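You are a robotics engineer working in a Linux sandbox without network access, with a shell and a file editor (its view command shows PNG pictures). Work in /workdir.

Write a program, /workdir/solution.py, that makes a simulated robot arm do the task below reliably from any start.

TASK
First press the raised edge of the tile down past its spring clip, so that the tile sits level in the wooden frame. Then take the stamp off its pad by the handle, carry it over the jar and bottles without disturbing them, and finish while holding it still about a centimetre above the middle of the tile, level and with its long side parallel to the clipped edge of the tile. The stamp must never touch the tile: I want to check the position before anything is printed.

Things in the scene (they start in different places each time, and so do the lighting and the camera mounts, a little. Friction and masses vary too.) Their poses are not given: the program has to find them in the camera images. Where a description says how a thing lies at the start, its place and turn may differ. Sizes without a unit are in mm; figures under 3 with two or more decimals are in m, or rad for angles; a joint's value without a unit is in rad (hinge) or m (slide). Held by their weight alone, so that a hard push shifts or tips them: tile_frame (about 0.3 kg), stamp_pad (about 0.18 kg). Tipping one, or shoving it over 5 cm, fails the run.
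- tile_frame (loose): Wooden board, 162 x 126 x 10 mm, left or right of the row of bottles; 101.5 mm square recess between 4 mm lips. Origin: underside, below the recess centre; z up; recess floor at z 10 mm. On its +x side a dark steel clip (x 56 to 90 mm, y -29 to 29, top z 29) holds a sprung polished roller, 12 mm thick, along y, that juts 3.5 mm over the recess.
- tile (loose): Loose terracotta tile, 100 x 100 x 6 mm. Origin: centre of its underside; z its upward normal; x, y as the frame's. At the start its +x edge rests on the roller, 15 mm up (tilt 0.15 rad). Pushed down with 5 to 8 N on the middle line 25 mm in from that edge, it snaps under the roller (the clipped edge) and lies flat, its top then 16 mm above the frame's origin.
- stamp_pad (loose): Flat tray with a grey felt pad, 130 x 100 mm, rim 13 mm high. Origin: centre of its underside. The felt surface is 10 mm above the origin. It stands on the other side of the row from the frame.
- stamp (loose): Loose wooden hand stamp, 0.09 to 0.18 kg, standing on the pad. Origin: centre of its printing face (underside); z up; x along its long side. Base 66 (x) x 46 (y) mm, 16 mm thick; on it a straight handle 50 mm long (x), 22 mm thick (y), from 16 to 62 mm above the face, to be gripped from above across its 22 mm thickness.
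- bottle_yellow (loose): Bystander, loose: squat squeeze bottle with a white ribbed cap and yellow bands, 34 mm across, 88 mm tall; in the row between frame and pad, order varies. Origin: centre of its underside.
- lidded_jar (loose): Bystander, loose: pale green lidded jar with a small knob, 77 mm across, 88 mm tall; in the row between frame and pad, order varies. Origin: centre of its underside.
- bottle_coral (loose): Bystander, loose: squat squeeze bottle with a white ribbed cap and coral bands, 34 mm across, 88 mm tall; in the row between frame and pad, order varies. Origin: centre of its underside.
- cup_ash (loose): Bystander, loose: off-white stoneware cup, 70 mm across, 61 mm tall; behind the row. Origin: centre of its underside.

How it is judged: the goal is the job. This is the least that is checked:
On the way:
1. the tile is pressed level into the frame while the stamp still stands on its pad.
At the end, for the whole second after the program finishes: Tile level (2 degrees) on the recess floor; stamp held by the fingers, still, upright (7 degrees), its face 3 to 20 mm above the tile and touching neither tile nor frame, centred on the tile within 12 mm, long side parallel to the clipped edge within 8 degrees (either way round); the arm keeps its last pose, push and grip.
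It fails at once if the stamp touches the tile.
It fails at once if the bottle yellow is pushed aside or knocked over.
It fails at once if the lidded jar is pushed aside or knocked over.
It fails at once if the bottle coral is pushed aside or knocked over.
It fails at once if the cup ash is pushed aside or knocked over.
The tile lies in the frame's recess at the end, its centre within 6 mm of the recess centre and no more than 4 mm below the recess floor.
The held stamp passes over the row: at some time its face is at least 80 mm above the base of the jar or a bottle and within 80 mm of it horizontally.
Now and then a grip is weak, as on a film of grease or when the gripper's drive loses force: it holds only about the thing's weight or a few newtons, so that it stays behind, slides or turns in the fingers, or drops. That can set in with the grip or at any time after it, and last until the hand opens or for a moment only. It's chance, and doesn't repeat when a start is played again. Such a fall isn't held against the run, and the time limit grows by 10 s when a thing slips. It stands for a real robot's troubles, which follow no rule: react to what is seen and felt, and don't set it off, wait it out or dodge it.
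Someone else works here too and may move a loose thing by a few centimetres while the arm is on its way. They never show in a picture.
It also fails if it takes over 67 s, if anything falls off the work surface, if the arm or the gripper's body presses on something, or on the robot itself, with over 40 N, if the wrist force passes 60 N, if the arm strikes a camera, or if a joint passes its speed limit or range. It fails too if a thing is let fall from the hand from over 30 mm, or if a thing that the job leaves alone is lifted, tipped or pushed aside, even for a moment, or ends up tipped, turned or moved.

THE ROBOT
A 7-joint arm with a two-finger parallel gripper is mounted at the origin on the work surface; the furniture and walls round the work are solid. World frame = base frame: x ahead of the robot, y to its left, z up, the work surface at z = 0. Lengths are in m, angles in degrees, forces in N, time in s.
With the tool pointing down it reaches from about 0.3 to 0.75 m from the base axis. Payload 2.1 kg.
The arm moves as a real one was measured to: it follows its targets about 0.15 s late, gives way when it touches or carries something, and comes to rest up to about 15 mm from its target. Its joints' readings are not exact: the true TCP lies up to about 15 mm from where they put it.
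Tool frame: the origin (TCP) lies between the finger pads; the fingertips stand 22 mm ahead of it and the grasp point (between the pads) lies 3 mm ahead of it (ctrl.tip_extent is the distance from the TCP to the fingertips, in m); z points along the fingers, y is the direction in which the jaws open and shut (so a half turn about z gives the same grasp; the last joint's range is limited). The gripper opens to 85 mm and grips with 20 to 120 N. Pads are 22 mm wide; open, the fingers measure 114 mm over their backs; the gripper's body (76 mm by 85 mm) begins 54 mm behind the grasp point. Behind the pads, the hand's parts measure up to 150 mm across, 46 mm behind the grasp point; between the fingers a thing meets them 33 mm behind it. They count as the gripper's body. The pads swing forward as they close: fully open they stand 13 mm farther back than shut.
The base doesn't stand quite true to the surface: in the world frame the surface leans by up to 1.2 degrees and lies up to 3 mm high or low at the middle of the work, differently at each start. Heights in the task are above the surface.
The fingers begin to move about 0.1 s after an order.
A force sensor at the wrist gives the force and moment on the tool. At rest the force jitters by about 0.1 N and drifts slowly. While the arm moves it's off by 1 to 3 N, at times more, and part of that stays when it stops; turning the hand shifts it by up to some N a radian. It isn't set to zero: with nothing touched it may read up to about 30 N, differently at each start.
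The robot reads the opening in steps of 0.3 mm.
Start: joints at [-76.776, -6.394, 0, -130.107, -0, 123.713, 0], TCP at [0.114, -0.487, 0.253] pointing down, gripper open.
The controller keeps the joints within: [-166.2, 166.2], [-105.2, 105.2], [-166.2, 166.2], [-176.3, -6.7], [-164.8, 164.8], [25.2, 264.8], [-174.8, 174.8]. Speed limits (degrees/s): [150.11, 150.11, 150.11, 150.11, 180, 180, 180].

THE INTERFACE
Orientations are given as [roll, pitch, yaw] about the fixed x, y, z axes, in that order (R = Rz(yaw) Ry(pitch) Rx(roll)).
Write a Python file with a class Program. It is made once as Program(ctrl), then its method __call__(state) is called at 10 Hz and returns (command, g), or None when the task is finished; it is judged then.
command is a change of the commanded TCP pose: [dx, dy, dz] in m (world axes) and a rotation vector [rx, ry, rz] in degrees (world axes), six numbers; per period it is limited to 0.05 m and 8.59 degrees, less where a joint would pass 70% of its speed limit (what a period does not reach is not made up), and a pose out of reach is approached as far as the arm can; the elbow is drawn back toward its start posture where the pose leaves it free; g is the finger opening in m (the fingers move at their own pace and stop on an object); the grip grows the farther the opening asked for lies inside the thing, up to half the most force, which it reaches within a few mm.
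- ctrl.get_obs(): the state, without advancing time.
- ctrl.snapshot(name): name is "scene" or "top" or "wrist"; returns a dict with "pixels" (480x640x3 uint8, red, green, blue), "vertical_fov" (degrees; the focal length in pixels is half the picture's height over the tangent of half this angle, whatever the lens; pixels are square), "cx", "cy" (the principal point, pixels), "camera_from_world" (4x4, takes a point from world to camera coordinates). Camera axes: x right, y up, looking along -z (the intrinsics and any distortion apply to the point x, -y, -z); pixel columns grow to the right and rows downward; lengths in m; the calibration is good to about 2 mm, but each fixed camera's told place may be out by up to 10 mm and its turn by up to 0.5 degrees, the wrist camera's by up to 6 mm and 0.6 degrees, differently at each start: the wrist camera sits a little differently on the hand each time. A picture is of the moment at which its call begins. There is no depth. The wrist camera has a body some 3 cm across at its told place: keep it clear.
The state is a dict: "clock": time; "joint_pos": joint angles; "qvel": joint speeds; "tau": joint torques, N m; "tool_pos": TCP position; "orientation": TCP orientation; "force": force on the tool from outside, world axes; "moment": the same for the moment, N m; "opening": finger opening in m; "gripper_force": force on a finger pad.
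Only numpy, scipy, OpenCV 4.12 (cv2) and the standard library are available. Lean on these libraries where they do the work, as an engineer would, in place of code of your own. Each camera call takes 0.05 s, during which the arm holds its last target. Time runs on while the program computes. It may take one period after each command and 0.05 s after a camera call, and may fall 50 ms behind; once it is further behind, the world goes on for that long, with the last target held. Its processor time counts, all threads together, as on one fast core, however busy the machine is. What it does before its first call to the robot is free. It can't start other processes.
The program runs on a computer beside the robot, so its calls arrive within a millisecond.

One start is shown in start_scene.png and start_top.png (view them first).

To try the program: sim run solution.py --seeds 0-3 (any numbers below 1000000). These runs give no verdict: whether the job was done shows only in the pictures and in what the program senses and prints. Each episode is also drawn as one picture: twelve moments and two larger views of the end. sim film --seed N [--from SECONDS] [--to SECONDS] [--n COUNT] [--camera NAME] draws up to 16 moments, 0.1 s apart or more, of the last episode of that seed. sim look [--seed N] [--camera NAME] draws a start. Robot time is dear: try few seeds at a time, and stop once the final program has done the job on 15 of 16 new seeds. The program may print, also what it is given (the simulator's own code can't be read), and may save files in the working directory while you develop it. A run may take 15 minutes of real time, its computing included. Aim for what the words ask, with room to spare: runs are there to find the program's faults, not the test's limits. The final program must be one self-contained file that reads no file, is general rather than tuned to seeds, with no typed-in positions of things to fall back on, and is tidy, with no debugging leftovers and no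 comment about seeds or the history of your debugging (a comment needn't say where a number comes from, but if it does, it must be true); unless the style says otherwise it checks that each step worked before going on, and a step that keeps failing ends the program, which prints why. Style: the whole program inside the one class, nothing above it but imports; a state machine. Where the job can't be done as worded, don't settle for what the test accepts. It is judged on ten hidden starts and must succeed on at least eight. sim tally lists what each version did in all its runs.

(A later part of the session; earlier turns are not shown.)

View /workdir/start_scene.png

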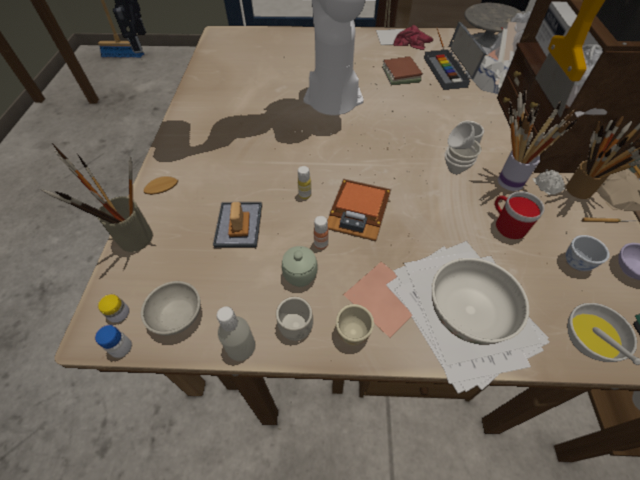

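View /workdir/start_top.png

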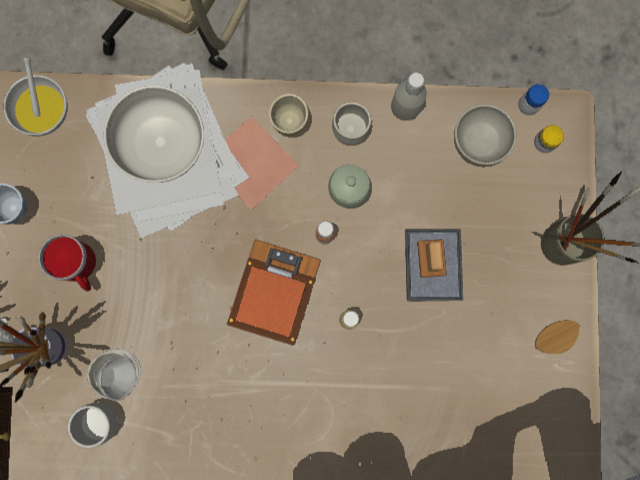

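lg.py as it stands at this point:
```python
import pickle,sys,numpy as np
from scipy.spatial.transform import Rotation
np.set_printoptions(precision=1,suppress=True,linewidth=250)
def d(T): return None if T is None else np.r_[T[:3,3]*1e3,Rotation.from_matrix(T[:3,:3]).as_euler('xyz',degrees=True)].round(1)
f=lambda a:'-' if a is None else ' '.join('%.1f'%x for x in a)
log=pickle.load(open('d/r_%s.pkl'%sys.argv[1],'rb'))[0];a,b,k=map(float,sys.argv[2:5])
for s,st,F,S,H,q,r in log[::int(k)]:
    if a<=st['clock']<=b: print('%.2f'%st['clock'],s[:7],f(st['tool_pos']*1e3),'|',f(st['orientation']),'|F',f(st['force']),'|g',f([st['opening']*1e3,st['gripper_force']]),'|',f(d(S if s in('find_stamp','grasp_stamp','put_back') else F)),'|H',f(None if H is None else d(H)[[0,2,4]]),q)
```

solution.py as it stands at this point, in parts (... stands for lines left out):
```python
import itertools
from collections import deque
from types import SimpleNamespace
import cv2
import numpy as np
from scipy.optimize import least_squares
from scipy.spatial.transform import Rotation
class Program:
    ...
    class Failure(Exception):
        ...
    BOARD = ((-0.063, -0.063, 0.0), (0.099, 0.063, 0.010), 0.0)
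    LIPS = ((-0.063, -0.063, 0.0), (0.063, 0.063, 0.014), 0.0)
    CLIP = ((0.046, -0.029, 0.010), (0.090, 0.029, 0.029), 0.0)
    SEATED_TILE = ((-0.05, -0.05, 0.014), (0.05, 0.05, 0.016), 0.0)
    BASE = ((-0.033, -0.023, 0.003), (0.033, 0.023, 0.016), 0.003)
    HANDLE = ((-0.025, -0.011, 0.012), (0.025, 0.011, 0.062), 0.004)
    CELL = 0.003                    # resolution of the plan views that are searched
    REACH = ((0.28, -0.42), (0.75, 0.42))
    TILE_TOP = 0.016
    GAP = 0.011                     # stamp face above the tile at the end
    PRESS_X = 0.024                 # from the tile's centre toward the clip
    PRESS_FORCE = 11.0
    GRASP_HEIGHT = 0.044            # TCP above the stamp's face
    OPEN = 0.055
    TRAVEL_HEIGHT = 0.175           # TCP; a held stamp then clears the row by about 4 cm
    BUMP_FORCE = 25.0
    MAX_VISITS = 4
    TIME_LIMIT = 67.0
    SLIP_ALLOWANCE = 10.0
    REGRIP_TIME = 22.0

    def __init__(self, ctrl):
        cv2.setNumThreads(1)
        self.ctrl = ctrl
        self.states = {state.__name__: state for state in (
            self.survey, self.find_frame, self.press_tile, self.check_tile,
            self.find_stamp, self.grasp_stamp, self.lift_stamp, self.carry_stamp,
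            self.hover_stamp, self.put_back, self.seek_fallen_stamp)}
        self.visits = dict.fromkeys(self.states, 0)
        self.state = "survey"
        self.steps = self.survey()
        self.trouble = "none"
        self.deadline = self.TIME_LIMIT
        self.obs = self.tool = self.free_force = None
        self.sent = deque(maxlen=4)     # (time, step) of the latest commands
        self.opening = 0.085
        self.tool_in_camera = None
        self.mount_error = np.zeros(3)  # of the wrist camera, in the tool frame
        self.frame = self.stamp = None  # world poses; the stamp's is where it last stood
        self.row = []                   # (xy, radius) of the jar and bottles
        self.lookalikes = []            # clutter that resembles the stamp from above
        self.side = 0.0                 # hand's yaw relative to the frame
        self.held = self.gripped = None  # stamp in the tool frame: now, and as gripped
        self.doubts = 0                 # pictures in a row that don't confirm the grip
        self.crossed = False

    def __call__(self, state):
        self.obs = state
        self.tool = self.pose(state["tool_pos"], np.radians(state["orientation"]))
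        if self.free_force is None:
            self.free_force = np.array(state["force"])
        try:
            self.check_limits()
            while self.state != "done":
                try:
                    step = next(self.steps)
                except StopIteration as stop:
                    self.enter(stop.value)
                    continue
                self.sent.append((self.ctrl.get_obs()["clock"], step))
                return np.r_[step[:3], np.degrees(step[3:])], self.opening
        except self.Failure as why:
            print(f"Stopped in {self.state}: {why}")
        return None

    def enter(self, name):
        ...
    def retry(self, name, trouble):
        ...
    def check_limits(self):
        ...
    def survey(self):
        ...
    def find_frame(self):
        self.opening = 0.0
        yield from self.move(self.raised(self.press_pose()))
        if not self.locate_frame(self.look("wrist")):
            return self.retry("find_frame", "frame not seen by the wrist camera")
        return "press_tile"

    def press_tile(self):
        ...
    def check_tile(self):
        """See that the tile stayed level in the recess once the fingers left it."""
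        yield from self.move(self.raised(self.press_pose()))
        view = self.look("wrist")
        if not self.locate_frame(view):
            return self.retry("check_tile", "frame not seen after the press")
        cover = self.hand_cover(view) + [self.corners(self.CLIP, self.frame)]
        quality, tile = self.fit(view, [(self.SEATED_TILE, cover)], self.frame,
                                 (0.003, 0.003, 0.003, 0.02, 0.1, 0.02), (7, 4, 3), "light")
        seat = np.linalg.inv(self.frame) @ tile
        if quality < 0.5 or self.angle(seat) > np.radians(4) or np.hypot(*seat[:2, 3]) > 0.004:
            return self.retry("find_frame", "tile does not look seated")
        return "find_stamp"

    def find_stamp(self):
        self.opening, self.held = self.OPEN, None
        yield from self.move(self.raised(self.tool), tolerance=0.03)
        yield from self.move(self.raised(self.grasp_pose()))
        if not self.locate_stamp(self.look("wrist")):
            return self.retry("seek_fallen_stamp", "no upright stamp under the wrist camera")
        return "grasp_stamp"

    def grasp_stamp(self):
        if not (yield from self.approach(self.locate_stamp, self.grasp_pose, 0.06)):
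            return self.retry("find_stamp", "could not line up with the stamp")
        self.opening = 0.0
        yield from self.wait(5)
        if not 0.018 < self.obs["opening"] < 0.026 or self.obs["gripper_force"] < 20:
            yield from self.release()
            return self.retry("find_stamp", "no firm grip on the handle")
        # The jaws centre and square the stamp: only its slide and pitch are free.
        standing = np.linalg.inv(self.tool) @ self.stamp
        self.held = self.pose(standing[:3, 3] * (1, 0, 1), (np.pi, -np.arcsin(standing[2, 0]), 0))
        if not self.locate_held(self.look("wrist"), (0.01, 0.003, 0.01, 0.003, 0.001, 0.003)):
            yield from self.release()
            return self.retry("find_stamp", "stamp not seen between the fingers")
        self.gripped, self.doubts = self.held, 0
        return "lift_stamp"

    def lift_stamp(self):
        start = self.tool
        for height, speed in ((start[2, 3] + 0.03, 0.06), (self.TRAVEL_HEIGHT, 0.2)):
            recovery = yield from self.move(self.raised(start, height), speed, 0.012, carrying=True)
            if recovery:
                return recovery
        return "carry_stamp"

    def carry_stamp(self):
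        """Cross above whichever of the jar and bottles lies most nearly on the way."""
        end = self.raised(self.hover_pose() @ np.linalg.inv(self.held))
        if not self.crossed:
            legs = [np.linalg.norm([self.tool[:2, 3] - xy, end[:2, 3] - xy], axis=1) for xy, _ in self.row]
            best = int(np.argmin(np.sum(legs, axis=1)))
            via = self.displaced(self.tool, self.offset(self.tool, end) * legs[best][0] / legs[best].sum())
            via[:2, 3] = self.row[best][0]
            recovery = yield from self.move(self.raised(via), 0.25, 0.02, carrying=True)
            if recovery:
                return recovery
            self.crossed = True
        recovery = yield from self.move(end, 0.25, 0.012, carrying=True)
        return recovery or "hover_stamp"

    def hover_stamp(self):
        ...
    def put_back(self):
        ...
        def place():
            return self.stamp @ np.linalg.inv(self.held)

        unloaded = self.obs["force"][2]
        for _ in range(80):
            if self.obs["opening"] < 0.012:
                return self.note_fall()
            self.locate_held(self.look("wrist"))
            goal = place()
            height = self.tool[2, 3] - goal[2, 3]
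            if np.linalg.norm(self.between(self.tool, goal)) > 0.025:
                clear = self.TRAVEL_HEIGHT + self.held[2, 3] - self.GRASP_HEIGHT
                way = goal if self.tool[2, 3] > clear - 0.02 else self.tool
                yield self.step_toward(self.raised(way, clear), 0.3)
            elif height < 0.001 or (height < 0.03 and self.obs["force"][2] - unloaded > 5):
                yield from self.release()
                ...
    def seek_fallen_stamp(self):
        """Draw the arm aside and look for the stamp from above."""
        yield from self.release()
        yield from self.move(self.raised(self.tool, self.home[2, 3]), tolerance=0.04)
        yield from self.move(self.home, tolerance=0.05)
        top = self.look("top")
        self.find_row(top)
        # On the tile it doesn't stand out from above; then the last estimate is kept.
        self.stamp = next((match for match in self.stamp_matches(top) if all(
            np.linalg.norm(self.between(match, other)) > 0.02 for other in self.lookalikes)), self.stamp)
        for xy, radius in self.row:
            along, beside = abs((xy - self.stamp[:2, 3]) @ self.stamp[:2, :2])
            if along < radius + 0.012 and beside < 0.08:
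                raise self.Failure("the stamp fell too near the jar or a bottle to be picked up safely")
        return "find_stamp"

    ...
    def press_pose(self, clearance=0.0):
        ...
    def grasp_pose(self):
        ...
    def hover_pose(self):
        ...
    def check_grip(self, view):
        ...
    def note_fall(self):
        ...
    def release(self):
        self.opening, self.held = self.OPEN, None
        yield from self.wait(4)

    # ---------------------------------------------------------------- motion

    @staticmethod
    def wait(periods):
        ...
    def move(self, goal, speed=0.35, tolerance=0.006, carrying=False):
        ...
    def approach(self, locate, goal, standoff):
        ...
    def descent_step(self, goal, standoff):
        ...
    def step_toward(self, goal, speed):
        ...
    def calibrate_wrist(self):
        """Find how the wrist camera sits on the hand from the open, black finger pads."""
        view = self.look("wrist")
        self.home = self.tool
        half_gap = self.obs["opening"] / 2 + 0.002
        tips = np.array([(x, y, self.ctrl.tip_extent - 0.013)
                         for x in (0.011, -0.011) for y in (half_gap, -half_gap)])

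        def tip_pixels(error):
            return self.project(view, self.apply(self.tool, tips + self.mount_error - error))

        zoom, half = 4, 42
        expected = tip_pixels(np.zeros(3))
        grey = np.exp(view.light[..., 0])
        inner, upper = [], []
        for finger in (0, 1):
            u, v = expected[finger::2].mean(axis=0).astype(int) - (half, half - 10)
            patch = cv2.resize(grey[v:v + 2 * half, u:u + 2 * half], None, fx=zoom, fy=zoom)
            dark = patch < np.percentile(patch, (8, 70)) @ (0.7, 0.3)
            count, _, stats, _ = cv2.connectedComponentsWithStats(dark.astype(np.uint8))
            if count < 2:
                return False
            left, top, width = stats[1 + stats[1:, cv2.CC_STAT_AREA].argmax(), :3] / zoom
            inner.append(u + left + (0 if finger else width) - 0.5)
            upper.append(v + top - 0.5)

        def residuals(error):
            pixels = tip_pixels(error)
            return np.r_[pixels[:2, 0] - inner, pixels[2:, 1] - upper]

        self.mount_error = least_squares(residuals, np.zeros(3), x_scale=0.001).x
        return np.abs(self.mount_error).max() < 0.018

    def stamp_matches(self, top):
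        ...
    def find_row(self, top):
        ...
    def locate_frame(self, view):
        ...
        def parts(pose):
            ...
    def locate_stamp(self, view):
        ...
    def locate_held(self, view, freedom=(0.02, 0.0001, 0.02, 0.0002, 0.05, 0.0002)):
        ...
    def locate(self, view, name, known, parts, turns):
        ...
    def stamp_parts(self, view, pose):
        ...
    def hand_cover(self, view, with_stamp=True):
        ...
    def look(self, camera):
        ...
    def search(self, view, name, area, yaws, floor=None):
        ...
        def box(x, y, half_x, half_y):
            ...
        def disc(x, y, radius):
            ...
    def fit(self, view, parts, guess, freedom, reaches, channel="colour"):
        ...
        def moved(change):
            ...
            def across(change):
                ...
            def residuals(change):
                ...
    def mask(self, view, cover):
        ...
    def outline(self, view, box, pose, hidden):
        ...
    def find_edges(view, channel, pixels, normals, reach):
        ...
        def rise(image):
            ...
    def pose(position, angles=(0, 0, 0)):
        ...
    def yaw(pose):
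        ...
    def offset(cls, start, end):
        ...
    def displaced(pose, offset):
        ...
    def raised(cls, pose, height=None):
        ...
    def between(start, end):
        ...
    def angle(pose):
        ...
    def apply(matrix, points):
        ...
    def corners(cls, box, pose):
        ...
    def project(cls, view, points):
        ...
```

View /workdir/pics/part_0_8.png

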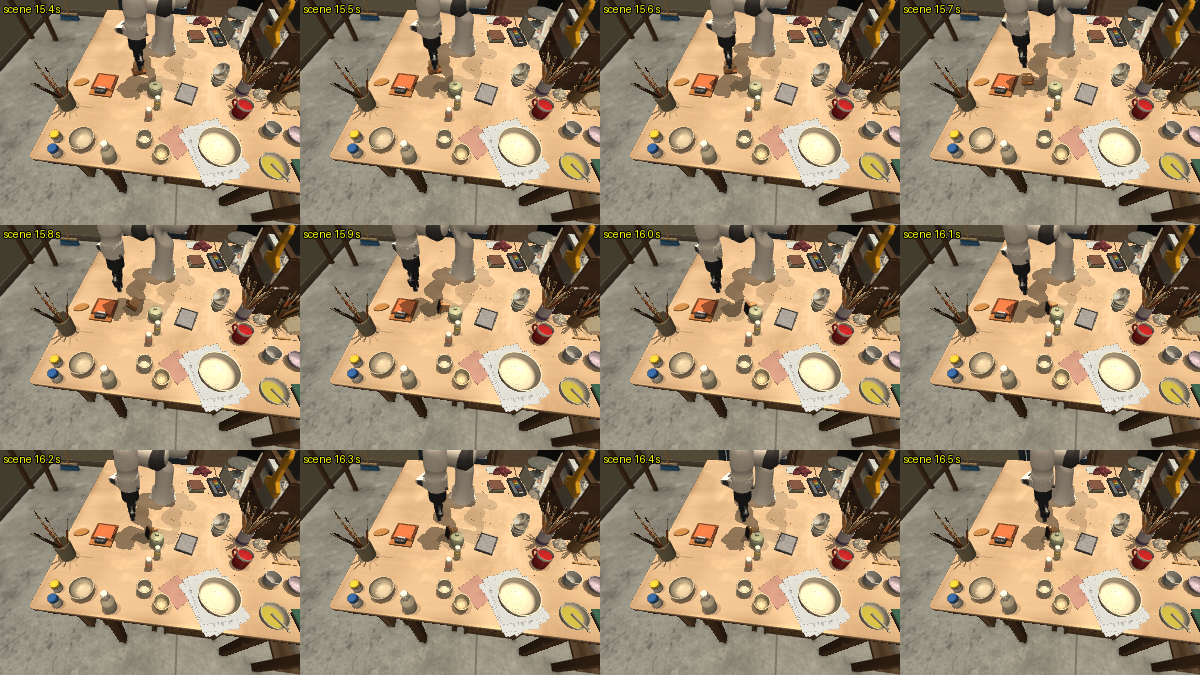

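```bash
cd /workdir; python3 - <<'E'
s=open('solution.py').read()
def R(a,b):
    global s
    assert s.count(a)==1,a
    s=s.replace(a,b)
R("    REGRIP_TIME = 22.0\n","")
R('''        self.opening, self.held = self.OPEN, None
        yield from self.move(self.raised(self.tool), tolerance=0.03)''','''        yield from self.release()
        yield from self.move(self.raised(self.tool), tolerance=0.03)''')
R('''        self.opening, self.held = self.OPEN, None
        yield from self.wait(4)
''','''        self.opening, self.held = self.OPEN, None
        for _ in range(15):
            if self.obs["opening"] > self.OPEN - 0.006:
                return
            yield from self.wait(1)
        raise self.Failure("the fingers do not open")
''')
s=s.replace('''            yield from self.release()
            return self.retry("find_stamp"''','''            return self.retry("find_stamp"''')
R('''                yield from self.release()
                return "find_stamp"''','''                return "find_stamp"''')
R("self.obs = self.tool = self.free_force = None","self.obs = self.tool = self.home = self.free_force = None")
R("        self.home = self.tool\n","")
R('''            self.free_force = np.array(state["force"])''','''            self.home, self.free_force = self.tool, np.array(state["force"])''')
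open('solution.py','w').write(s)
E
cat solution.py wrap.txt > dev.py
mk(){ (cat solution.py wrap.txt inj.txt; echo "$2") > $1; }
mk i2.py "MODE='drop';N=1;G=.0222;WHEN=lambda s:s.state=='carry_stamp' and s.crossed and s.tool[1,3]<-.03"
(sim run i2.py --seeds 18; sim run dev.py --seeds 17,21,23,24,25,27,30) | grep -v -e printed -e drawn
cat > audit.py <<'E'
import pickle,glob,numpy as np
from scipy.spatial.transform import Rotation as R
for f in sorted(glob.glob('d/r_*')):
    log,pics,m,row=pickle.load(open(f,'rb'))
    if log[-1][0]!='done':continue
    pr=min((l for l in log if l[0]=='press_tile'),key=lambda l:l[1]['tool_pos'][2]);tz=pr[1]['tool_pos'][2]-.022
    face=lambda l:R.from_euler('xyz',l[1]['orientation'],degrees=True).apply(l[4][:3,3])+l[1]['tool_pos']
    H=[l for l in log if l[0] in('hover_stamp','done')];C=np.array([face(l) for l in log if l[0]=='carry_stamp'])
    j=lambda k:np.sort(np.linalg.norm(np.diff([l[k][:2,3] for l in log if l[k] is not None],axis=0),axis=1))[-2:]*1e3
    hq=[l[5][-1] for l in log if l[0] in('lift_stamp','carry_stamp') and l[5]]
    print(f,'proud %.1f gap_by_touch %.1f min %.1f carry_z %.0f row_dist %.0f heldq %.2f'%((tz-.016-pr[2][2,3])*1e3,(face(H[-1])[2]-tz)*1e3,(min(face(l)[2] for l in H)-tz)*1e3,(C[:,2].min()-tz+.016)*1e3,min(np.linalg.norm(C[:,:2]-xy,axis=1).min() for xy,_ in row)*1e3,min(hq)),len(row),'jumps',j(2).round(),j(3).round())
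E
python3 audit.py
```

```text
seed 18: ran (33.12 s, 0.07 s of it while the program computed)
  peaks (forces smoothed over 0.04 s; joint_speed as a share of its limit): {'wrist_N': 15.63, 'joint_speed': 0.38}
    13.2 s, lift_stamp: the grip went weak
    inject drop 20.6167
    20.9 s, carry_stamp: the grip went weak
    21.1 s, put_back: the stamp left the fingers
    25.9 s, find_stamp: no upright stamp under the wrist camera
    30.0 s, find_stamp: no upright stamp under the wrist camera
    Stopped in find_stamp: too many tries; last trouble: no upright stamp under the wrist camera
    id 9549 mount [-7.4  0.4  1.7] held None find_frame 0.1 press_tile 1.9 check_tile 7.1 find_stamp 7.8 grasp_stamp 10.6 lift_stamp 13.0 put_back 13.2 find_stamp 13.2 grasp_stamp 15.0 lift_stamp 17.4 carry_stamp 19.0 put_back 20.9 seek_fallen_stamp 21.1 find_stamp 23.6 seek_fallen_stamp 25.9 find_stamp 27.7 seek_fallen_stamp 30.0 find_stamp 31.7
1 run
seed 17: ran (21.62 s, 0.07 s of it while the program computed)
  peaks (forces smoothed over 0.04 s; joint_speed as a share of its limit): {'wrist_N': 14.78, 'joint_speed': 0.3}
    Done: stamp 11.4 mm above the tile, 1.2 mm off centre, 0.4 degrees off true
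    id 5109 mount [-0.1 -1.4  1. ] held [  -1.2   -0.4   43.2 -179.8    1.3    0. ] find_frame 0.1 press_tile 2.6 check_tile 7.8 find_stamp 8.5 grasp_stamp 11.1 lift_stamp 13.7 carry_stamp 15.3 hover_stamp 17.9 done 20.2
seed 21: ran (30.27 s, 0.07 s of it while the program computed)
  peaks (forces smoothed over 0.04 s; joint_speed as a share of its limit): {'wrist_N': 14.85, 'joint_speed': 0.29}
    13.6 s, lift_stamp: the grip went weak
    17.6 s, lift_stamp: the grip went weak
    Done: stamp 11.1 mm above the tile, 0.4 mm off centre, 0.5 degrees off true
    id 9076 mount [-2.2 -0.2 -1.5] held [  -0.6    0.1   44.8 -179.9   -1.5    0.1] find_frame 0.1 press_tile 2.4 check_tile 7.3 find_stamp 8.0 grasp_stamp 11.0 lift_stamp 13.4 put_back 13.6 find_stamp 13.6 grasp_stamp 14.9 lift_stamp 17.4 put_back 17.6 find_stamp 17.6 grasp_stamp 18.7 lift_stamp 21.6 carry_stamp 23.2 hover_stamp 26.3 done 28.9
seed 23: ran (21.25 s, 0.05 s of it while the program computed)
  peaks (forces smoothed over 0.04 s; joint_speed as a share of its limit): {'wrist_N': 14.16, 'joint_speed': 0.27}
    Done: stamp 11.5 mm above the tile, 1.8 mm off centre, 0.8 degrees off true
    id 6515 mount [-5.4  0.2  1.9] held [  -1.4   -0.3   44.  -179.8    0.5    0.1] find_frame 0.1 press_tile 2.4 check_tile 7.3 find_stamp 8.1 grasp_stamp 10.6 lift_stamp 13.0 carry_stamp 14.6 hover_stamp 17.6 done 19.9
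seed 24: ran (26.62 s, 0.07 s of it while the program computed)
  peaks (forces smoothed over 0.04 s; joint_speed as a share of its limit): {'wrist_N': 15.97, 'joint_speed': 0.54}
    13.9 s, lift_stamp: the grip went weak
    Done: stamp 10.6 mm above the tile, 0.2 mm off centre, 1.0 degrees off true
    id 6718 mount [ 0.4 -5.  -5.1] held [  -1.7   -0.4   43.  -179.9   -1.9   -0. ] find_frame 0.1 press_tile 2.4 check_tile 7.7 find_stamp 8.4 grasp_stamp 11.3 lift_stamp 13.7 put_back 13.9 find_stamp 13.9 grasp_stamp 15.7 lift_stamp 17.9 carry_stamp 19.5 hover_stamp 22.5 done 25.2
seed 25: ran (23.32 s, 0.07 s of it while the program computed)
  peaks (forces smoothed over 0.04 s; joint_speed as a share of its limit): {'wrist_N': 14.94, 'joint_speed': 0.33}
    Done: stamp 11.5 mm above the tile, 1.2 mm off centre, 0.2 degrees off true
    id 6109 mount [-6.8 -4.4 -2. ] held [  -0.9   -0.7   44.  -179.9    0.6   -0.1] find_frame 0.1 press_tile 4.0 check_tile 8.8 find_stamp 9.5 grasp_stamp 12.4 lift_stamp 15.4 carry_stamp 17.0 hover_stamp 19.6 done 21.9
seed 27: ran (22.92 s, 0.07 s of it while the program computed)
  peaks (forces smoothed over 0.04 s; joint_speed as a share of its limit): {'wrist_N': 16.06, 'joint_speed': 0.37}
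    Done: stamp 11.4 mm above the tile, 0.7 mm off centre, 0.1 degrees off true
    id 3660 mount [-3.5  3.4 -4.4] held [  -3.1    0.    44.1 -180.    -2.5    0. ] find_frame 0.1 press_tile 3.9 check_tile 8.6 find_stamp 9.3 grasp_stamp 12.0 lift_stamp 14.4 carry_stamp 16.0 hover_stamp 19.2 done 21.5
seed 30: ran (23.02 s, 0.07 s of it while the program computed)
  peaks (forces smoothed over 0.04 s; joint_speed as a share of its limit): {'wrist_N': 16.13, 'joint_speed': 0.34}
    Done: stamp 11.1 mm above the tile, 1.3 mm off centre, 0.3 degrees off true
    id 2978 mount [-7.5 -0.4 -4.8] held [ -1.5  -0.3  45.7 179.9  -2.   -0. ] find_frame 0.1 press_tile 4.0 check_tile 9.1 find_stamp 9.8 grasp_stamp 12.7 lift_stamp 14.8 carry_stamp 16.4 hover_stamp 19.3 done 21.6
7 run
d/r_1463.pkl proud 1.4 gap_by_touch 10.1 min 10.1 carry_z 117 row_dist 9 heldq 0.88 3 jumps [ 4. 19.] [ 1. 14.]
d/r_1643.pkl proud 0.4 gap_by_touch 11.2 min 11.2 carry_z 125 row_dist 7 heldq 0.75 3 jumps [ 5. 15.] [ 7. 17.]
d/r_2978.pkl proud 1.6 gap_by_touch 10.1 min 10.0 carry_z 122 row_dist 3 heldq 0.89 3 jumps [ 4. 20.] [ 2. 10.]
d/r_3017.pkl proud 0.0 gap_by_touch 11.4 min 11.4 carry_z 118 row_dist 9 heldq 0.81 3 jumps [ 4. 12.] [ 1. 13.]
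d/r_3179.pkl proud 0.2 gap_by_touch 12.1 min 12.1 carry_z 123 row_dist 7 heldq 0.87 3 jumps [ 3. 16.] [ 1. 16.]
d/r_3310.pkl proud 1.0 gap_by_touch 10.9 min 10.8 carry_z 116 row_dist 9 heldq 0.84 3 jumps [ 3. 23.] [ 1. 17.]
d/r_349.pkl proud 1.1 gap_by_touch 10.3 min 10.3 carry_z 122 row_dist 4 heldq 0.86 3 jumps [ 3. 23.] [ 4. 14.]
d/r_3660.pkl proud 1.8 gap_by_touch 9.6 min 9.6 carry_z 115 row_dist 6 heldq 0.85 3 jumps [4. 8.] [ 1. 15.]
d/r_5109.pkl proud 1.2 gap_by_touch 11.0 min 11.0 carry_z 120 row_dist 6 heldq 0.70 3 jumps [ 4. 19.] [ 1. 21.]
d/r_6109.pkl proud 0.7 gap_by_touch 11.1 min 11.1 carry_z 121 row_dist 13 heldq 0.79 3 jumps [ 4. 19.] [ 1. 12.]
d/r_6515.pkl proud 0.0 gap_by_touch 11.9 min 11.9 carry_z 117 row_dist 8 heldq 0.89 3 jumps [4. 4.] [1. 3.]
d/r_6541.pkl proud -0.0 gap_by_touch 12.2 min 12.2 carry_z 121 row_dist 9 heldq 0.76 3 jumps [ 4. 10.] [1. 9.]
d/r_6718.pkl proud 0.9 gap_by_touch 10.3 min 10.3 carry_z 126 row_dist 8 heldq 0.77 2 jumps [ 4. 25.] [ 6. 25.]
d/r_6926.pkl proud 0.8 gap_by_touch 11.1 min 11.1 carry_z 127 row_dist 6 heldq 0.83 3 jumps [ 4. 15.] [ 1. 11.]
d/r_7117.pkl proud 1.4 gap_by_touch 10.0 min 10.0 carry_z 115 row_dist 6 heldq 0.69 3 jumps [ 3. 13.] [ 1. 15.]
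d/r_7816.pkl proud 0.6 gap_by_touch 11.5 min 11.5 carry_z 119 row_dist 8 heldq 0.80 3 jumps [ 3. 15.] [ 1. 14.]
d/r_7916.pkl proud 1.4 gap_by_touch 10.2 min 10.2 carry_z 120 row_dist 9 heldq 0.84 3 jumps [ 3. 22.] [ 1. 18.]
d/r_8373.pkl proud 0.9 gap_by_touch 10.8 min 10.8 carry_z 118 row_dist 8 heldq 0.83 3 jumps [4. 5.] [ 9. 12.]
d/r_9076.pkl proud -0.1 gap_by_touch 11.7 min 11.7 carry_z 117 row_dist 8 heldq 0.88 3 jumps [ 3. 22.] [ 5. 21.]
```

```bash
cd /workdir; python3 lg.py 9076 13 14.2 1; python3 lg.py 9076 17.1 17.9 1;  python3 lg.py 6718 13.3 14.1 1; python3 - <<'E'
import pickle,cv2,numpy as np
log,pics,m,row=pickle.load(open('d/r_9549.pkl','rb'))
I=[cv2.imdecode(p[3]['pixels'],1)[...,::-1] for p in pics[-5:-1]]
cv2.imwrite('m1.png',np.vstack([np.hstack(I[:2]),np.hstack(I[2:])]))
E
```

View /workdir/m1.png

```text
13.07 grasp_s 489.5 160.7 59.7 | 178.6 0.2 2.3 |F -3.5 3.1 -0.2 |g 41.7 0.0 | 488.4 160.7 15.2 -1.1 0.3 2.2 |H - []
13.18 grasp_s 489.6 160.5 59.6 | 178.5 0.1 2.3 |F -3.7 3.2 -0.4 |g 26.8 0.0 | 488.4 160.7 15.2 -1.1 0.3 2.2 |H - []
13.28 grasp_s 490.0 160.7 59.8 | 178.5 0.0 2.4 |F -5.0 3.2 2.1 |g 21.4 59.1 | 488.4 160.7 15.2 -1.1 0.3 2.2 |H - []
13.38 lift_st 490.0 160.7 59.8 | 178.4 -0.0 2.4 |F -4.9 3.1 5.1 |g 21.4 59.3 | 500.1 -297.8 6.6 -0.9 1.8 22.7 |H -1.6 44.3 -0.7 [0.92, 0.9]
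13.57 find_st 490.1 160.8 59.7 | 178.3 -0.1 2.5 |F -3.7 3.5 0.2 |g 22.0 6.3 | 488.4 160.7 15.2 -1.1 0.3 2.2 |H - [0.92, 0.9]
13.78 find_st 491.3 160.9 61.8 | 178.3 -0.3 2.5 |F -3.6 3.0 -1.0 |g 22.0 5.8 | 488.4 160.7 15.2 -1.1 0.3 2.2 |H - []
13.88 find_st 492.2 160.6 63.3 | 178.3 -0.5 2.5 |F -3.6 3.0 -0.2 |g 35.3 0.0 | 488.4 160.7 15.2 -1.1 0.3 2.2 |H - []
13.97 find_st 492.6 160.3 63.9 | 178.3 -0.6 2.4 |F -3.3 3.0 -0.1 |g 50.2 0.0 | 488.4 160.7 15.2 -1.1 0.3 2.2 |H - []
14.07 find_st 492.6 160.4 63.9 | 178.2 -0.6 2.4 |F -3.7 2.9 -0.8 |g 54.9 0.0 | 488.4 160.7 15.2 -1.1 0.3 2.2 |H - []
14.18 find_st 493.4 161.0 65.8 | 178.3 -0.8 2.3 |F -3.2 3.2 -1.3 |g 54.9 0.0 | 488.4 160.7 15.2 -1.1 0.3 2.2 |H - []
17.12 grasp_s 489.4 160.4 59.8 | 179.1 0.4 2.9 |F -3.4 3.3 -0.2 |g 41.7 0.0 | 488.8 159.7 15.4 -1.0 0.4 2.6 |H - []
17.23 grasp_s 489.4 160.4 59.8 | 179.1 0.4 2.9 |F -3.5 3.4 -0.2 |g 26.8 0.0 | 488.8 159.7 15.4 -1.0 0.4 2.6 |H - []
17.32 grasp_s 489.7 160.5 59.9 | 179.1 0.3 2.9 |F -4.0 2.8 2.3 |g 21.4 59.0 | 488.8 159.7 15.4 -1.0 0.4 2.6 |H - []
17.43 lift_st 489.7 160.5 59.9 | 179.1 0.3 2.9 |F -4.3 3.2 1.9 |g 21.4 59.0 | 500.1 -297.8 6.6 -0.9 1.8 22.7 |H -0.6 44.5 -0.3 [0.89, 0.92]
17.62 find_st 489.7 160.5 59.8 | 179.0 0.3 3.0 |F -3.4 3.5 -0.2 |g 22.0 3.9 | 488.8 159.7 15.4 -1.0 0.4 2.6 |H - [0.9, 0.89]
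17.82 find_st 490.9 160.5 62.0 | 179.1 0.1 2.9 |F -4.0 2.8 -0.5 |g 22.0 3.3 | 488.8 159.7 15.4 -1.0 0.4 2.6 |H - []
13.38 grasp_s 447.8 169.7 59.8 | 179.7 -0.6 5.4 |F -0.4 -1.8 2.0 |g 41.7 0.0 | 447.3 170.2 15.5 -0.1 -0.6 5.2 |H - []
13.47 grasp_s 447.9 169.6 59.8 | 179.7 -0.7 5.4 |F -0.3 -2.0 2.3 |g 26.8 0.0 | 447.3 170.2 15.5 -0.1 -0.6 5.2 |H - []
13.57 grasp_s 448.3 169.8 60.0 | 179.6 -0.8 5.4 |F -1.5 -1.8 4.5 |g 21.4 58.9 | 447.3 170.2 15.5 -0.1 -0.6 5.2 |H - []
13.68 lift_st 448.3 169.8 59.9 | 179.6 -0.8 5.5 |F -2.1 -2.2 7.8 |g 21.4 59.3 | 504.3 -278.6 -3.2 0.4 0.1 -10.9 |H -1.5 43.8 -0.6 [0.88, 0.86]
13.88 find_st 448.4 169.9 59.9 | 179.5 -0.8 5.5 |F -0.8 -1.6 3.2 |g 22.0 9.3 | 447.3 170.2 15.5 -0.1 -0.6 5.2 |H - [0.85, 0.85]
14.07 find_st 449.5 170.1 61.8 | 179.5 -1.1 5.5 |F -0.9 -1.5 1.6 |g 22.0 8.9 | 447.3 170.2 15.5 -0.1 -0.6 5.2 |H - []
```

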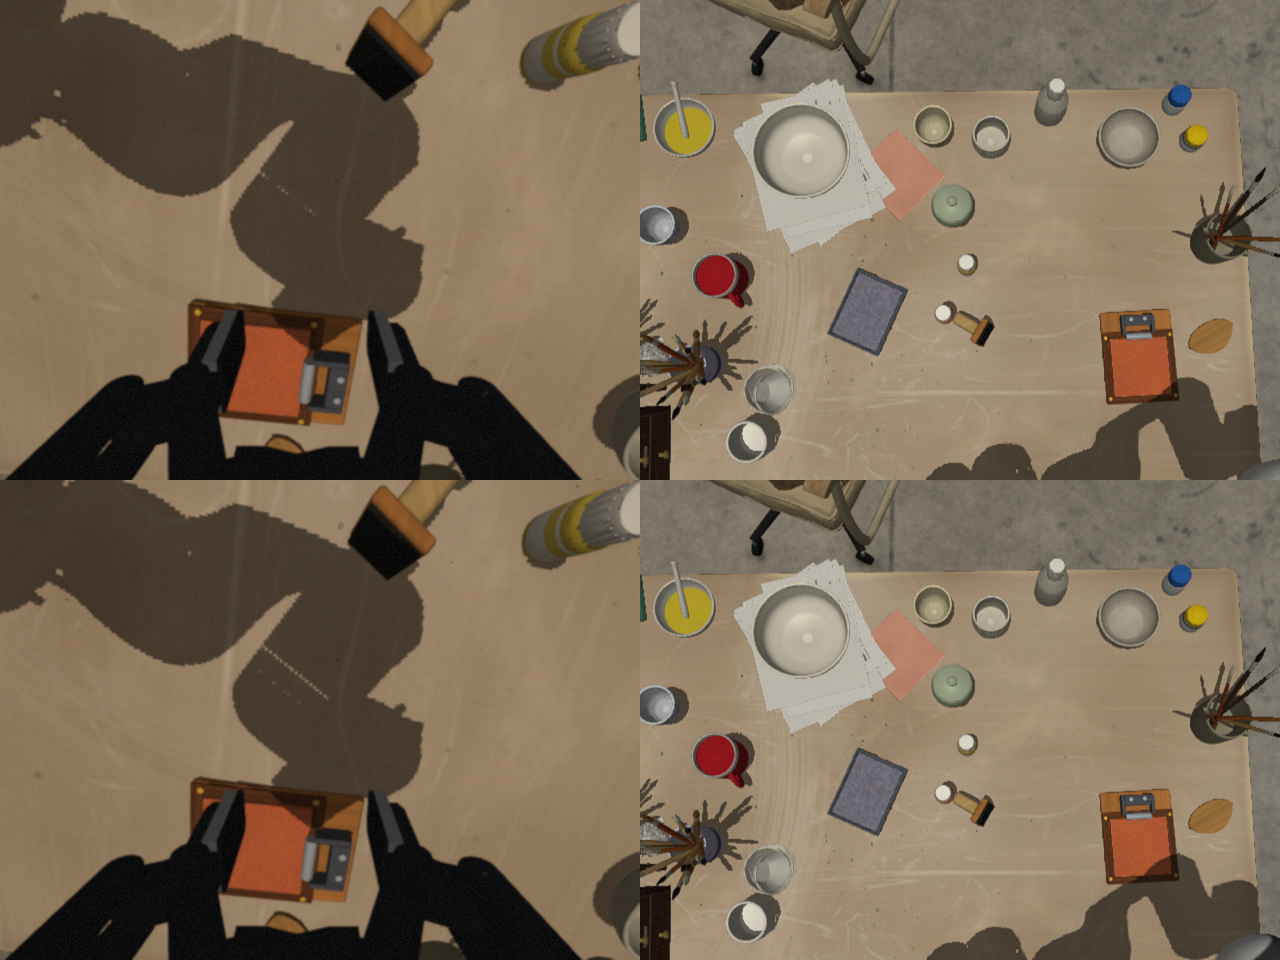

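```bash
cd /workdir; python3 - <<'E'
s=open('solution.py').read()
def R(a,b):
    global s
    assert s.count(a)==1,a
    s=s.replace(a,b)
R("MAX_VISITS = 4","MAX_VISITS = 6")
R('''        # On the tile it doesn't stand out from above; then the last estimate is kept.
        self.stamp = next((match for match in self.stamp_matches(top) if all(
            np.linalg.norm(self.between(match, other)) > 0.02 for other in self.lookalikes)), self.stamp)
''','''        matches = [match for match in self.stamp_matches(top)
                   if all(np.linalg.norm(self.between(match, other)) > 0.02 for other in self.lookalikes)]
        # On the tile it doesn't stand out from above, so the last estimate gets one close look.
        if matches:
            self.stamp = matches[0]
        elif self.visits[self.state] > 1:
            raise self.Failure("the stamp has toppled or is out of sight; it needs standing up by hand")
''')
R("clears the row by about 4 cm","clears the row by about 3 cm")
open('solution.py','w').write(s)
E
cat > pert.py <<'E'
exec(open('off.py').read().split('for f in')[0])
rng=np.random.default_rng(0);res={}
for f in sorted(glob.glob('d/r_*')):
    log,pics,m,row=pickle.load(open(f,'rb'))
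    if log[-1][0]!='done':continue
    c=C();p=P(c);p.q=[];L={l[1]['clock']:l for l in log}
    def V(x):
        p.obs=st=x[1];p.tool=p.pose(st['tool_pos'],np.radians(st['orientation']));c.S={'wrist':dict(x[3],pixels=cv2.imdecode(x[3]['pixels'],1))};return p.look('wrist')
    V(pics[0]);p.mount_error=m
    for state,k in(('press_tile',0),('press_tile',5),('grasp_stamp',0),('grasp_stamp',3),('hover_stamp',0),('hover_stamp',5),('carry_stamp',6),('hover_stamp',8)):
        x=[x for x in pics if x[0]==state][k];v=V(x);_,_,F,S,H=L[x[1]['clock']][:5]
        for i in range(6):
            p.held=H;a=rng.uniform(0,7);r=rng.uniform(.008,.07);D=p.pose((r*np.cos(a),r*np.sin(a),rng.uniform(-.008,.008)*(k==0)),(0,0,rng.uniform(-.3,.3)*(i%2)))
            if k>5:
                p.held=p.pose((rng.uniform(-.003,.003),0,-rng.uniform(.003,.02)),(0,rng.uniform(-.2,.2)*(i%2),0))@H;h0=p.held;ok=p.locate_held(v);e=p.offset(p.held,H)
            elif state[0]=='g': p.stamp=S@D;ok=p.locate_stamp(v);e=p.offset(p.stamp,S)
            else: p.frame=F@D;ok=p.locate_frame(v);e=p.offset(p.frame,F)
            good=np.linalg.norm(e[:3])<.003 and np.linalg.norm(e[3:])<.05
            res.setdefault((state,k),[0,0,0])[1 if not ok else 0 if good else 2]+=1
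            if ok and not good:print(f,state,k,e[:3]*1e3,np.degrees(e[3:]),p.q[-3:])
print('right, not found, wrong:',res)
E
OMP_NUM_THREADS=1 python3 pert.py
(cat solution.py wrap.txt; cat <<'E'
Logged=Program
class Program(Logged):
    n=0
    def tamper(s,r):
        if r is not None and s.n<9 and (s.n or s.state=='carry_stamp' and s.crossed and s.tool[1,3]<-.07):
            s.n+=1;s.sent[-1]=(s.sent[-1][0],np.zeros(6));return np.zeros(6),(.0222 if s.n==7 else r[1])
        return r
E
) > i2.py; sim run i2.py --seeds 18
```

```text
d/r_1463.pkl carry_stamp 6 [3.1 0.  5.8] [-0.   4.5 -0. ] [0.96, 0.41, 0.63]
d/r_1463.pkl carry_stamp 6 [ 4.3 -0.   5.9] [0.  7.8 0. ] [0.63, 0.41, 0.64]
d/r_1463.pkl carry_stamp 6 [3.9 0.1 7.9] [-0.   4.9 -0. ] [0.64, 0.38, 0.63]
d/r_1463.pkl carry_stamp 6 [-0.4  0.1  2. ] [-0.  -3.9 -0. ] [0.63, 0.52, 0.85]
d/r_1463.pkl carry_stamp 6 [4.1 0.  5.5] [ 0.   7.5 -0. ] [0.91, 0.4, 0.68]
d/r_1463.pkl hover_stamp 8 [2.8 0.  6. ] [-0.   3.6 -0. ] [0.68, 0.6, 0.66]
d/r_1463.pkl hover_stamp 8 [2.8 0.  5.9] [-0.   3.9 -0. ] [0.77, 0.41, 0.65]
d/r_1463.pkl hover_stamp 8 [3.3 0.  6.8] [-0.   4.5 -0. ] [0.74, 0.38, 0.61]
d/r_1463.pkl hover_stamp 8 [ 5.5 -0.   8.7] [-0.   8.4 -0. ] [0.38, 0.61, 0.61]
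d/r_1643.pkl hover_stamp 8 [2.2 0.1 5.5] [-0.  2.  0.] [0.81, 0.46, 0.64]
d/r_1643.pkl hover_stamp 8 [3.4 0.1 6.7] [-0.   4.1  0. ] [0.64, 0.38, 0.63]
d/r_1643.pkl hover_stamp 8 [3.9 0.  5.3] [ 0.   6.8 -0. ] [0.63, 0.5, 0.64]
d/r_2978.pkl carry_stamp 6 [4.4 0.1 8.1] [ 0.   5.5 -0. ] [0.98, 0.42, 0.65]
d/r_2978.pkl carry_stamp 6 [4.4 0.1 8.1] [ 0.   5.6 -0. ] [0.91, 0.53, 0.65]
d/r_2978.pkl carry_stamp 6 [4.9 0.  7.9] [ 0.   7.1 -0. ] [0.65, 0.58, 0.65]
d/r_2978.pkl hover_stamp 8 [4.2 0.  7.3] [ 0.   5.9 -0. ] [0.8, 0.81, 0.66]
d/r_3017.pkl carry_stamp 6 [4.7 0.1 4.1] [-0. 10. -0.] [0.76, 0.46, 0.68]
d/r_3017.pkl carry_stamp 6 [2.2 0.1 4.3] [0. 3. 0.] [0.68, 0.58, 0.7]
d/r_3017.pkl hover_stamp 8 [1.6 0.1 4.8] [0.  2.6 0. ] [0.43, 0.83, 0.7]
d/r_3179.pkl carry_stamp 6 [3.2 0.  6.4] [-0.   3.4  0. ] [1.0, 1.0, 0.64]
d/r_3179.pkl carry_stamp 6 [4.4 0.1 7.9] [-0.   5.6  0. ] [0.64, 0.37, 0.61]
d/r_3179.pkl carry_stamp 6 [4.2 0.  8. ] [-0.  5.  0.] [0.61, 0.32, 0.62]
d/r_3179.pkl carry_stamp 6 [-2.3  0.   2.2] [-0.  -3.5  0. ] [0.32, 0.62, 0.68]
d/r_3179.pkl carry_stamp 6 [1.9 0.1 6.1] [-0.   1.8  0. ] [0.6, 0.89, 0.67]
d/r_3179.pkl hover_stamp 8 [2.7 0.1 6.7] [-0.   2.8  0. ] [0.9, 0.31, 0.65]
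d/r_3179.pkl hover_stamp 8 [3.4 0.1 6.6] [-0.   4.5  0. ] [0.65, 0.3, 0.66]
d/r_3179.pkl hover_stamp 8 [-3.2  0.   2.5] [-0.  -5.1  0. ] [0.66, 0.24, 0.65]
d/r_3310.pkl carry_stamp 6 [1.3 0.1 3.6] [ 0.   0.7 -0. ] [0.84, 0.44, 0.82]
d/r_3310.pkl carry_stamp 6 [1.7 0.1 3.1] [ 0.   2.6 -0. ] [0.82, 0.42, 0.83]
d/r_3310.pkl carry_stamp 6 [3.1 0.  6.5] [ 0.  4. -0.] [0.54, 0.79, 0.65]
d/r_3310.pkl carry_stamp 6 [2.  0.1 2.5] [ 0.   4.2 -0. ] [0.79, 0.65, 0.9]
d/r_3310.pkl hover_stamp 8 [1.8 0.  2.9] [ 0.   3.1 -0. ] [0.89, 0.89, 0.85]
d/r_3310.pkl hover_stamp 8 [0.9 0.  3. ] [ 0.   1.9 -0. ] [0.89, 0.85, 0.85]
d/r_3310.pkl hover_stamp 8 [1.7 0.  2.8] [ 0.   3.4 -0. ] [0.85, 0.33, 0.82]
d/r_349.pkl carry_stamp 6 [-1.1 -0.   0.5] [-0.  -3.9  0. ] [0.44, 0.45, 0.8]
d/r_349.pkl carry_stamp 6 [-1.  -0.   0.4] [-0.  -3.3  0. ] [0.79, 0.51, 0.8]
d/r_349.pkl carry_stamp 6 [4.5 0.  6.6] [-0.  7.  0.] [0.8, 0.77, 0.74]
d/r_349.pkl hover_stamp 8 [ 0.  -0.   4.4] [-0.  -0.1 -0. ] [0.45, 0.81, 0.8]
d/r_349.pkl hover_stamp 8 [-2.7 -0.   3.9] [-0.  -5.7  0. ] [0.81, 0.8, 0.66]
d/r_349.pkl hover_stamp 8 [2.9 0.  4.8] [-0.   3.8  0. ] [0.38, 0.46, 0.74]
d/r_3660.pkl carry_stamp 6 [ 2.1 -0.   4.7] [-0.   2.3 -0. ] [0.39, 0.49, 0.71]
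d/r_3660.pkl carry_stamp 6 [ 2.1 -0.   4.7] [-0.   2.2 -0. ] [0.52, 0.92, 0.72]
d/r_3660.pkl carry_stamp 6 [ 1.7 -0.   4.8] [-0.  1. -0.] [0.72, 0.33, 0.71]
d/r_3660.pkl carry_stamp 6 [ 2.1 -0.   4.9] [-0.   2.1 -0. ] [0.33, 0.71, 0.72]
d/r_3660.pkl carry_stamp 6 [ 2.3 -0.   4.6] [-0.  3. -0.] [0.4, 0.53, 0.72]
d/r_3660.pkl hover_stamp 8 [-0.1 -0.   3.7] [-0.   1.2 -0. ] [0.53, 0.72, 0.78]
d/r_3660.pkl hover_stamp 8 [ 1.6 -0.  -0.5] [ 0.   4.8 -0. ] [0.72, 0.78, 0.84]
d/r_3660.pkl hover_stamp 8 [ 0.2 -0.   3.9] [-0.   1.6 -0. ] [0.84, 0.52, 0.7]
d/r_3660.pkl hover_stamp 8 [-1.2 -0.   3.9] [-0.  -1.4 -0. ] [0.52, 0.7, 0.72]
d/r_3660.pkl hover_stamp 8 [-0.2 -0.   3.9] [-0.   0.9 -0. ] [0.7, 0.72, 0.74]
d/r_3660.pkl hover_stamp 8 [4.6 0.  5.1] [ 0.   9.4 -0. ] [0.74, 0.39, 0.74]
d/r_5109.pkl carry_stamp 6 [2.4 0.1 4.2] [0.  3.9 0. ] [1.0, 1.0, 0.78]
d/r_5109.pkl carry_stamp 6 [4.  0.1 8.7] [0.  4.5 0. ] [1.0, 0.78, 0.63]
d/r_5109.pkl carry_stamp 6 [4.1 0.1 8.6] [0.  4.8 0. ] [0.78, 0.63, 0.63]
d/r_5109.pkl carry_stamp 6 [3.6 0.1 3.4] [ 0.   8.3 -0. ] [0.63, 0.63, 0.71]
d/r_5109.pkl carry_stamp 6 [2.2 0.1 4.2] [0.  3.5 0. ] [0.63, 0.71, 0.77]
d/r_5109.pkl carry_stamp 6 [3.  0.1 3.8] [0.  6.3 0. ] [0.71, 0.77, 0.77]
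d/r_5109.pkl hover_stamp 8 [1.5 0.1 3.5] [0. 2. 0.] [0.77, 0.55, 0.66]
d/r_5109.pkl hover_stamp 8 [-0.3  0.   2.7] [ 0. -4.  0.] [0.66, 0.48, 0.62]
d/r_5109.pkl hover_stamp 8 [1.5 0.1 3.6] [0.  2.1 0. ] [0.62, 0.47, 0.66]
d/r_5109.pkl hover_stamp 8 [ 4.7  0.  10.4] [0.  5.3 0. ] [0.66, 0.77, 0.61]
d/r_6109.pkl carry_stamp 6 [4.1 0.1 7.5] [0. 5. 0.] [0.91, 0.93, 0.61]
d/r_6109.pkl carry_stamp 6 [-0.4  0.1  1.4] [ 0.  -2.9  0. ] [0.61, 0.51, 0.8]
d/r_6109.pkl carry_stamp 6 [-3.2  0.   1.8] [ 0.  -3.6  0. ] [0.58, 0.79, 0.64]
d/r_6109.pkl hover_stamp 8 [ 1.9 -0.  -0.6] [-0.   6.6 -0. ] [0.58, 0.82, 0.74]
d/r_6109.pkl hover_stamp 8 [2.9 0.1 0.6] [-0.   8.9 -0. ] [0.82, 0.52, 0.75]
d/r_6515.pkl carry_stamp 6 [ 2.2 -0.   0.6] [ 0.   7.1 -0. ] [0.77, 0.42, 0.8]
d/r_6541.pkl carry_stamp 6 [-0.2  0.   1.9] [-0.  -3.1 -0. ] [0.28, 0.5, 0.92]
d/r_6541.pkl carry_stamp 6 [ 1.7 -0.  -2.2] [0.  7.5 0. ] [0.89, 0.55, 0.82]
d/r_6541.pkl hover_stamp 8 [-5.  -0.   1.7] [ 0.  -9.2  0. ] [0.49, 0.92, 0.74]
d/r_6541.pkl hover_stamp 8 [ 0.8 -0.  -1.4] [0.  4.1 0. ] [0.92, 0.49, 0.92]
d/r_6718.pkl carry_stamp 6 [3.8 0.1 8.3] [0.  4.3 0. ] [0.82, 0.5, 0.68]
d/r_6718.pkl carry_stamp 6 [4.1 0.  8.2] [0. 5. 0.] [0.68, 0.54, 0.66]
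d/r_6718.pkl carry_stamp 6 [3.9 0.1 8.2] [0.  4.5 0. ] [0.66, 0.5, 0.68]
d/r_6718.pkl carry_stamp 6 [ 1.5 -0.  -0.1] [-0.  5. -0.] [0.68, 0.5, 0.79]
d/r_6718.pkl hover_stamp 8 [ 5.1 -0.  17.4] [-0.  -1.5 -0. ] [0.84, 0.86, 0.65]
d/r_6718.pkl hover_stamp 8 [2.4 0.  0.4] [-0.   7.2 -0. ] [0.86, 0.65, 0.82]
d/r_6718.pkl hover_stamp 8 [ 1.6 -0.  -0.3] [-0.   5.2 -0. ] [0.81, 0.5, 0.84]
d/r_6926.pkl carry_stamp 6 [-0.9  0.   0.5] [-0.  -3.2  0. ] [0.41, 0.49, 0.85]
d/r_6926.pkl carry_stamp 6 [1.9 0.  3.6] [-0.   3.4  0. ] [0.49, 0.89, 0.76]
d/r_6926.pkl hover_stamp 8 [ 1.2 -0.  -0.4] [ 0.   4.3 -0. ] [0.88, 0.36, 0.87]
d/r_6926.pkl hover_stamp 8 [ 2.  -0.1 -0.7] [ 0.   7.4 -0. ] [0.5, 0.86, 0.79]
d/r_7117.pkl carry_stamp 6 [ 1.1 -0.  -1.5] [-0.  5. -0.] [0.54, 0.7, 0.64]
d/r_7117.pkl carry_stamp 6 [ 2.1 -0.  -2.3] [-0.   8.8 -0. ] [0.4, 0.57, 0.62]
d/r_7816.pkl carry_stamp 6 [ 0.6 -0.  -1.1] [ 0.   2.9 -0. ] [0.88, 0.5, 0.87]
d/r_7816.pkl carry_stamp 6 [-0.3  0.1  1.8] [-0.  -3.3  0. ] [0.34, 0.47, 0.88]
d/r_7816.pkl carry_stamp 6 [-3.1  0.   0.7] [-0. -5.  0.] [0.34, 0.89, 0.81]
d/r_7816.pkl hover_stamp 8 [3.6 0.1 7.5] [-0.   4.1  0. ] [0.89, 0.81, 0.63]
d/r_7816.pkl hover_stamp 8 [-0.3  0.   3.8] [-0. -6.  0.] [0.63, 0.59, 0.74]
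d/r_7816.pkl hover_stamp 8 [4.3 0.  7.4] [-0.  6.  0.] [0.59, 0.88, 0.65]
d/r_7816.pkl hover_stamp 8 [ 4.6 -0.   7.6] [-0.  7. -0.] [0.65, 0.88, 0.63]
d/r_7916.pkl carry_stamp 6 [ 5.2  0.  10.5] [-0.   4.6 -0. ] [0.98, 1.0, 0.6]
d/r_7916.pkl carry_stamp 6 [ 1. -0. -1.] [0.  4.1 0. ] [0.43, 0.59, 0.87]
d/r_7916.pkl hover_stamp 8 [3.5 0.1 6.7] [-0.   4.3 -0. ] [0.43, 0.78, 0.64]
d/r_7916.pkl hover_stamp 8 [ 1.7 -0.  -1.6] [0.  6.9 0. ] [0.78, 0.64, 0.8]
d/r_7916.pkl hover_stamp 8 [-1.1  0.   1.2] [-0.  -4.2 -0. ] [0.93, 0.24, 0.77]
d/r_7916.pkl hover_stamp 8 [3.3 0.1 6.8] [-0.   3.8 -0. ] [0.24, 0.77, 0.62]
d/r_8373.pkl carry_stamp 6 [2.7 0.  4.4] [ 0.   4.3 -0. ] [0.92, 0.93, 0.75]
d/r_8373.pkl carry_stamp 6 [2.4 0.1 5. ] [ 0.   2.4 -0. ] [0.93, 0.75, 0.69]
d/r_8373.pkl carry_stamp 6 [3.2 0.  5.6] [ 0.   4.3 -0. ] [0.94, 0.52, 0.69]
d/r_8373.pkl hover_stamp 8 [ 3.7 -0.   5.9] [-0.  6. -0.] [0.35, 0.88, 0.67]
d/r_8373.pkl hover_stamp 8 [3.  0.  5.9] [-0.   4.3 -0. ] [0.88, 0.67, 0.72]
d/r_8373.pkl hover_stamp 8 [2.6 0.  6.1] [ 0.   3.2 -0. ] [0.67, 0.72, 0.67]
d/r_8373.pkl hover_stamp 8 [ 0.8 -0.  -0.5] [-0.  4.  0.] [0.67, 0.9, 0.75]
d/r_9076.pkl carry_stamp 6 [ 3.  -0.   1.6] [ 0.   7.7 -0. ] [0.55, 0.9, 0.7]
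d/r_9076.pkl carry_stamp 6 [-0.3  0.1  2.8] [-0.  -4.4  0. ] [0.9, 0.37, 0.8]
d/r_9076.pkl carry_stamp 6 [4.1 0.  4. ] [ 0.   8.6 -0. ] [0.54, 0.9, 0.76]
d/r_9076.pkl hover_stamp 8 [2.5 0.  4.9] [-0.   3.1  0. ] [0.76, 0.44, 0.7]
d/r_9076.pkl hover_stamp 8 [ 3.2 -0.   4.5] [-0.   5.6  0. ] [0.7, 0.42, 0.71]
d/r_9076.pkl hover_stamp 8 [2.5 0.  4.9] [-0.  3.  0.] [0.38, 0.79, 0.71]
right, not found, wrong: {('press_tile', 0): [114, 0, 0], ('press_tile', 5): [114, 0, 0], ('grasp_stamp', 0): [114, 0, 0], ('grasp_stamp', 3): [114, 0, 0], ('hover_stamp', 0): [114, 0, 0], ('hover_stamp', 5): [114, 0, 0], ('carry_stamp', 6): [56, 0, 58], ('hover_stamp', 8): [62, 0, 52]}
seed 18: ran (25.9 s)
  peaks (forces smoothed over 0.04 s; joint_speed as a share of its limit): {'wrist_N': 15.44, 'joint_speed': 0.38}
  printed:
    17.5 s, carry_stamp: the grip went weak
    17.7 s, put_back: the stamp left the fingers
    22.6 s, find_stamp: no upright stamp under the wrist camera
    Stopped in seek_fallen_stamp: the stamp has toppled or is out of sight; it needs standing up by hand
    id 9549 mount [-7.4  0.4  1.7] held None find_frame 0.1 press_tile 1.8 check_tile 7.0 find_stamp 7.7 grasp_stamp 10.6 lift_stamp 12.9 carry_stamp 14.6 put_back 17.5 seek_fallen_stamp 17.7 find_stamp 20.2 seek_fallen_stamp 22.6
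seed 18 drawn, picture: /workdir/pics/film_31_18.png
1 run
```

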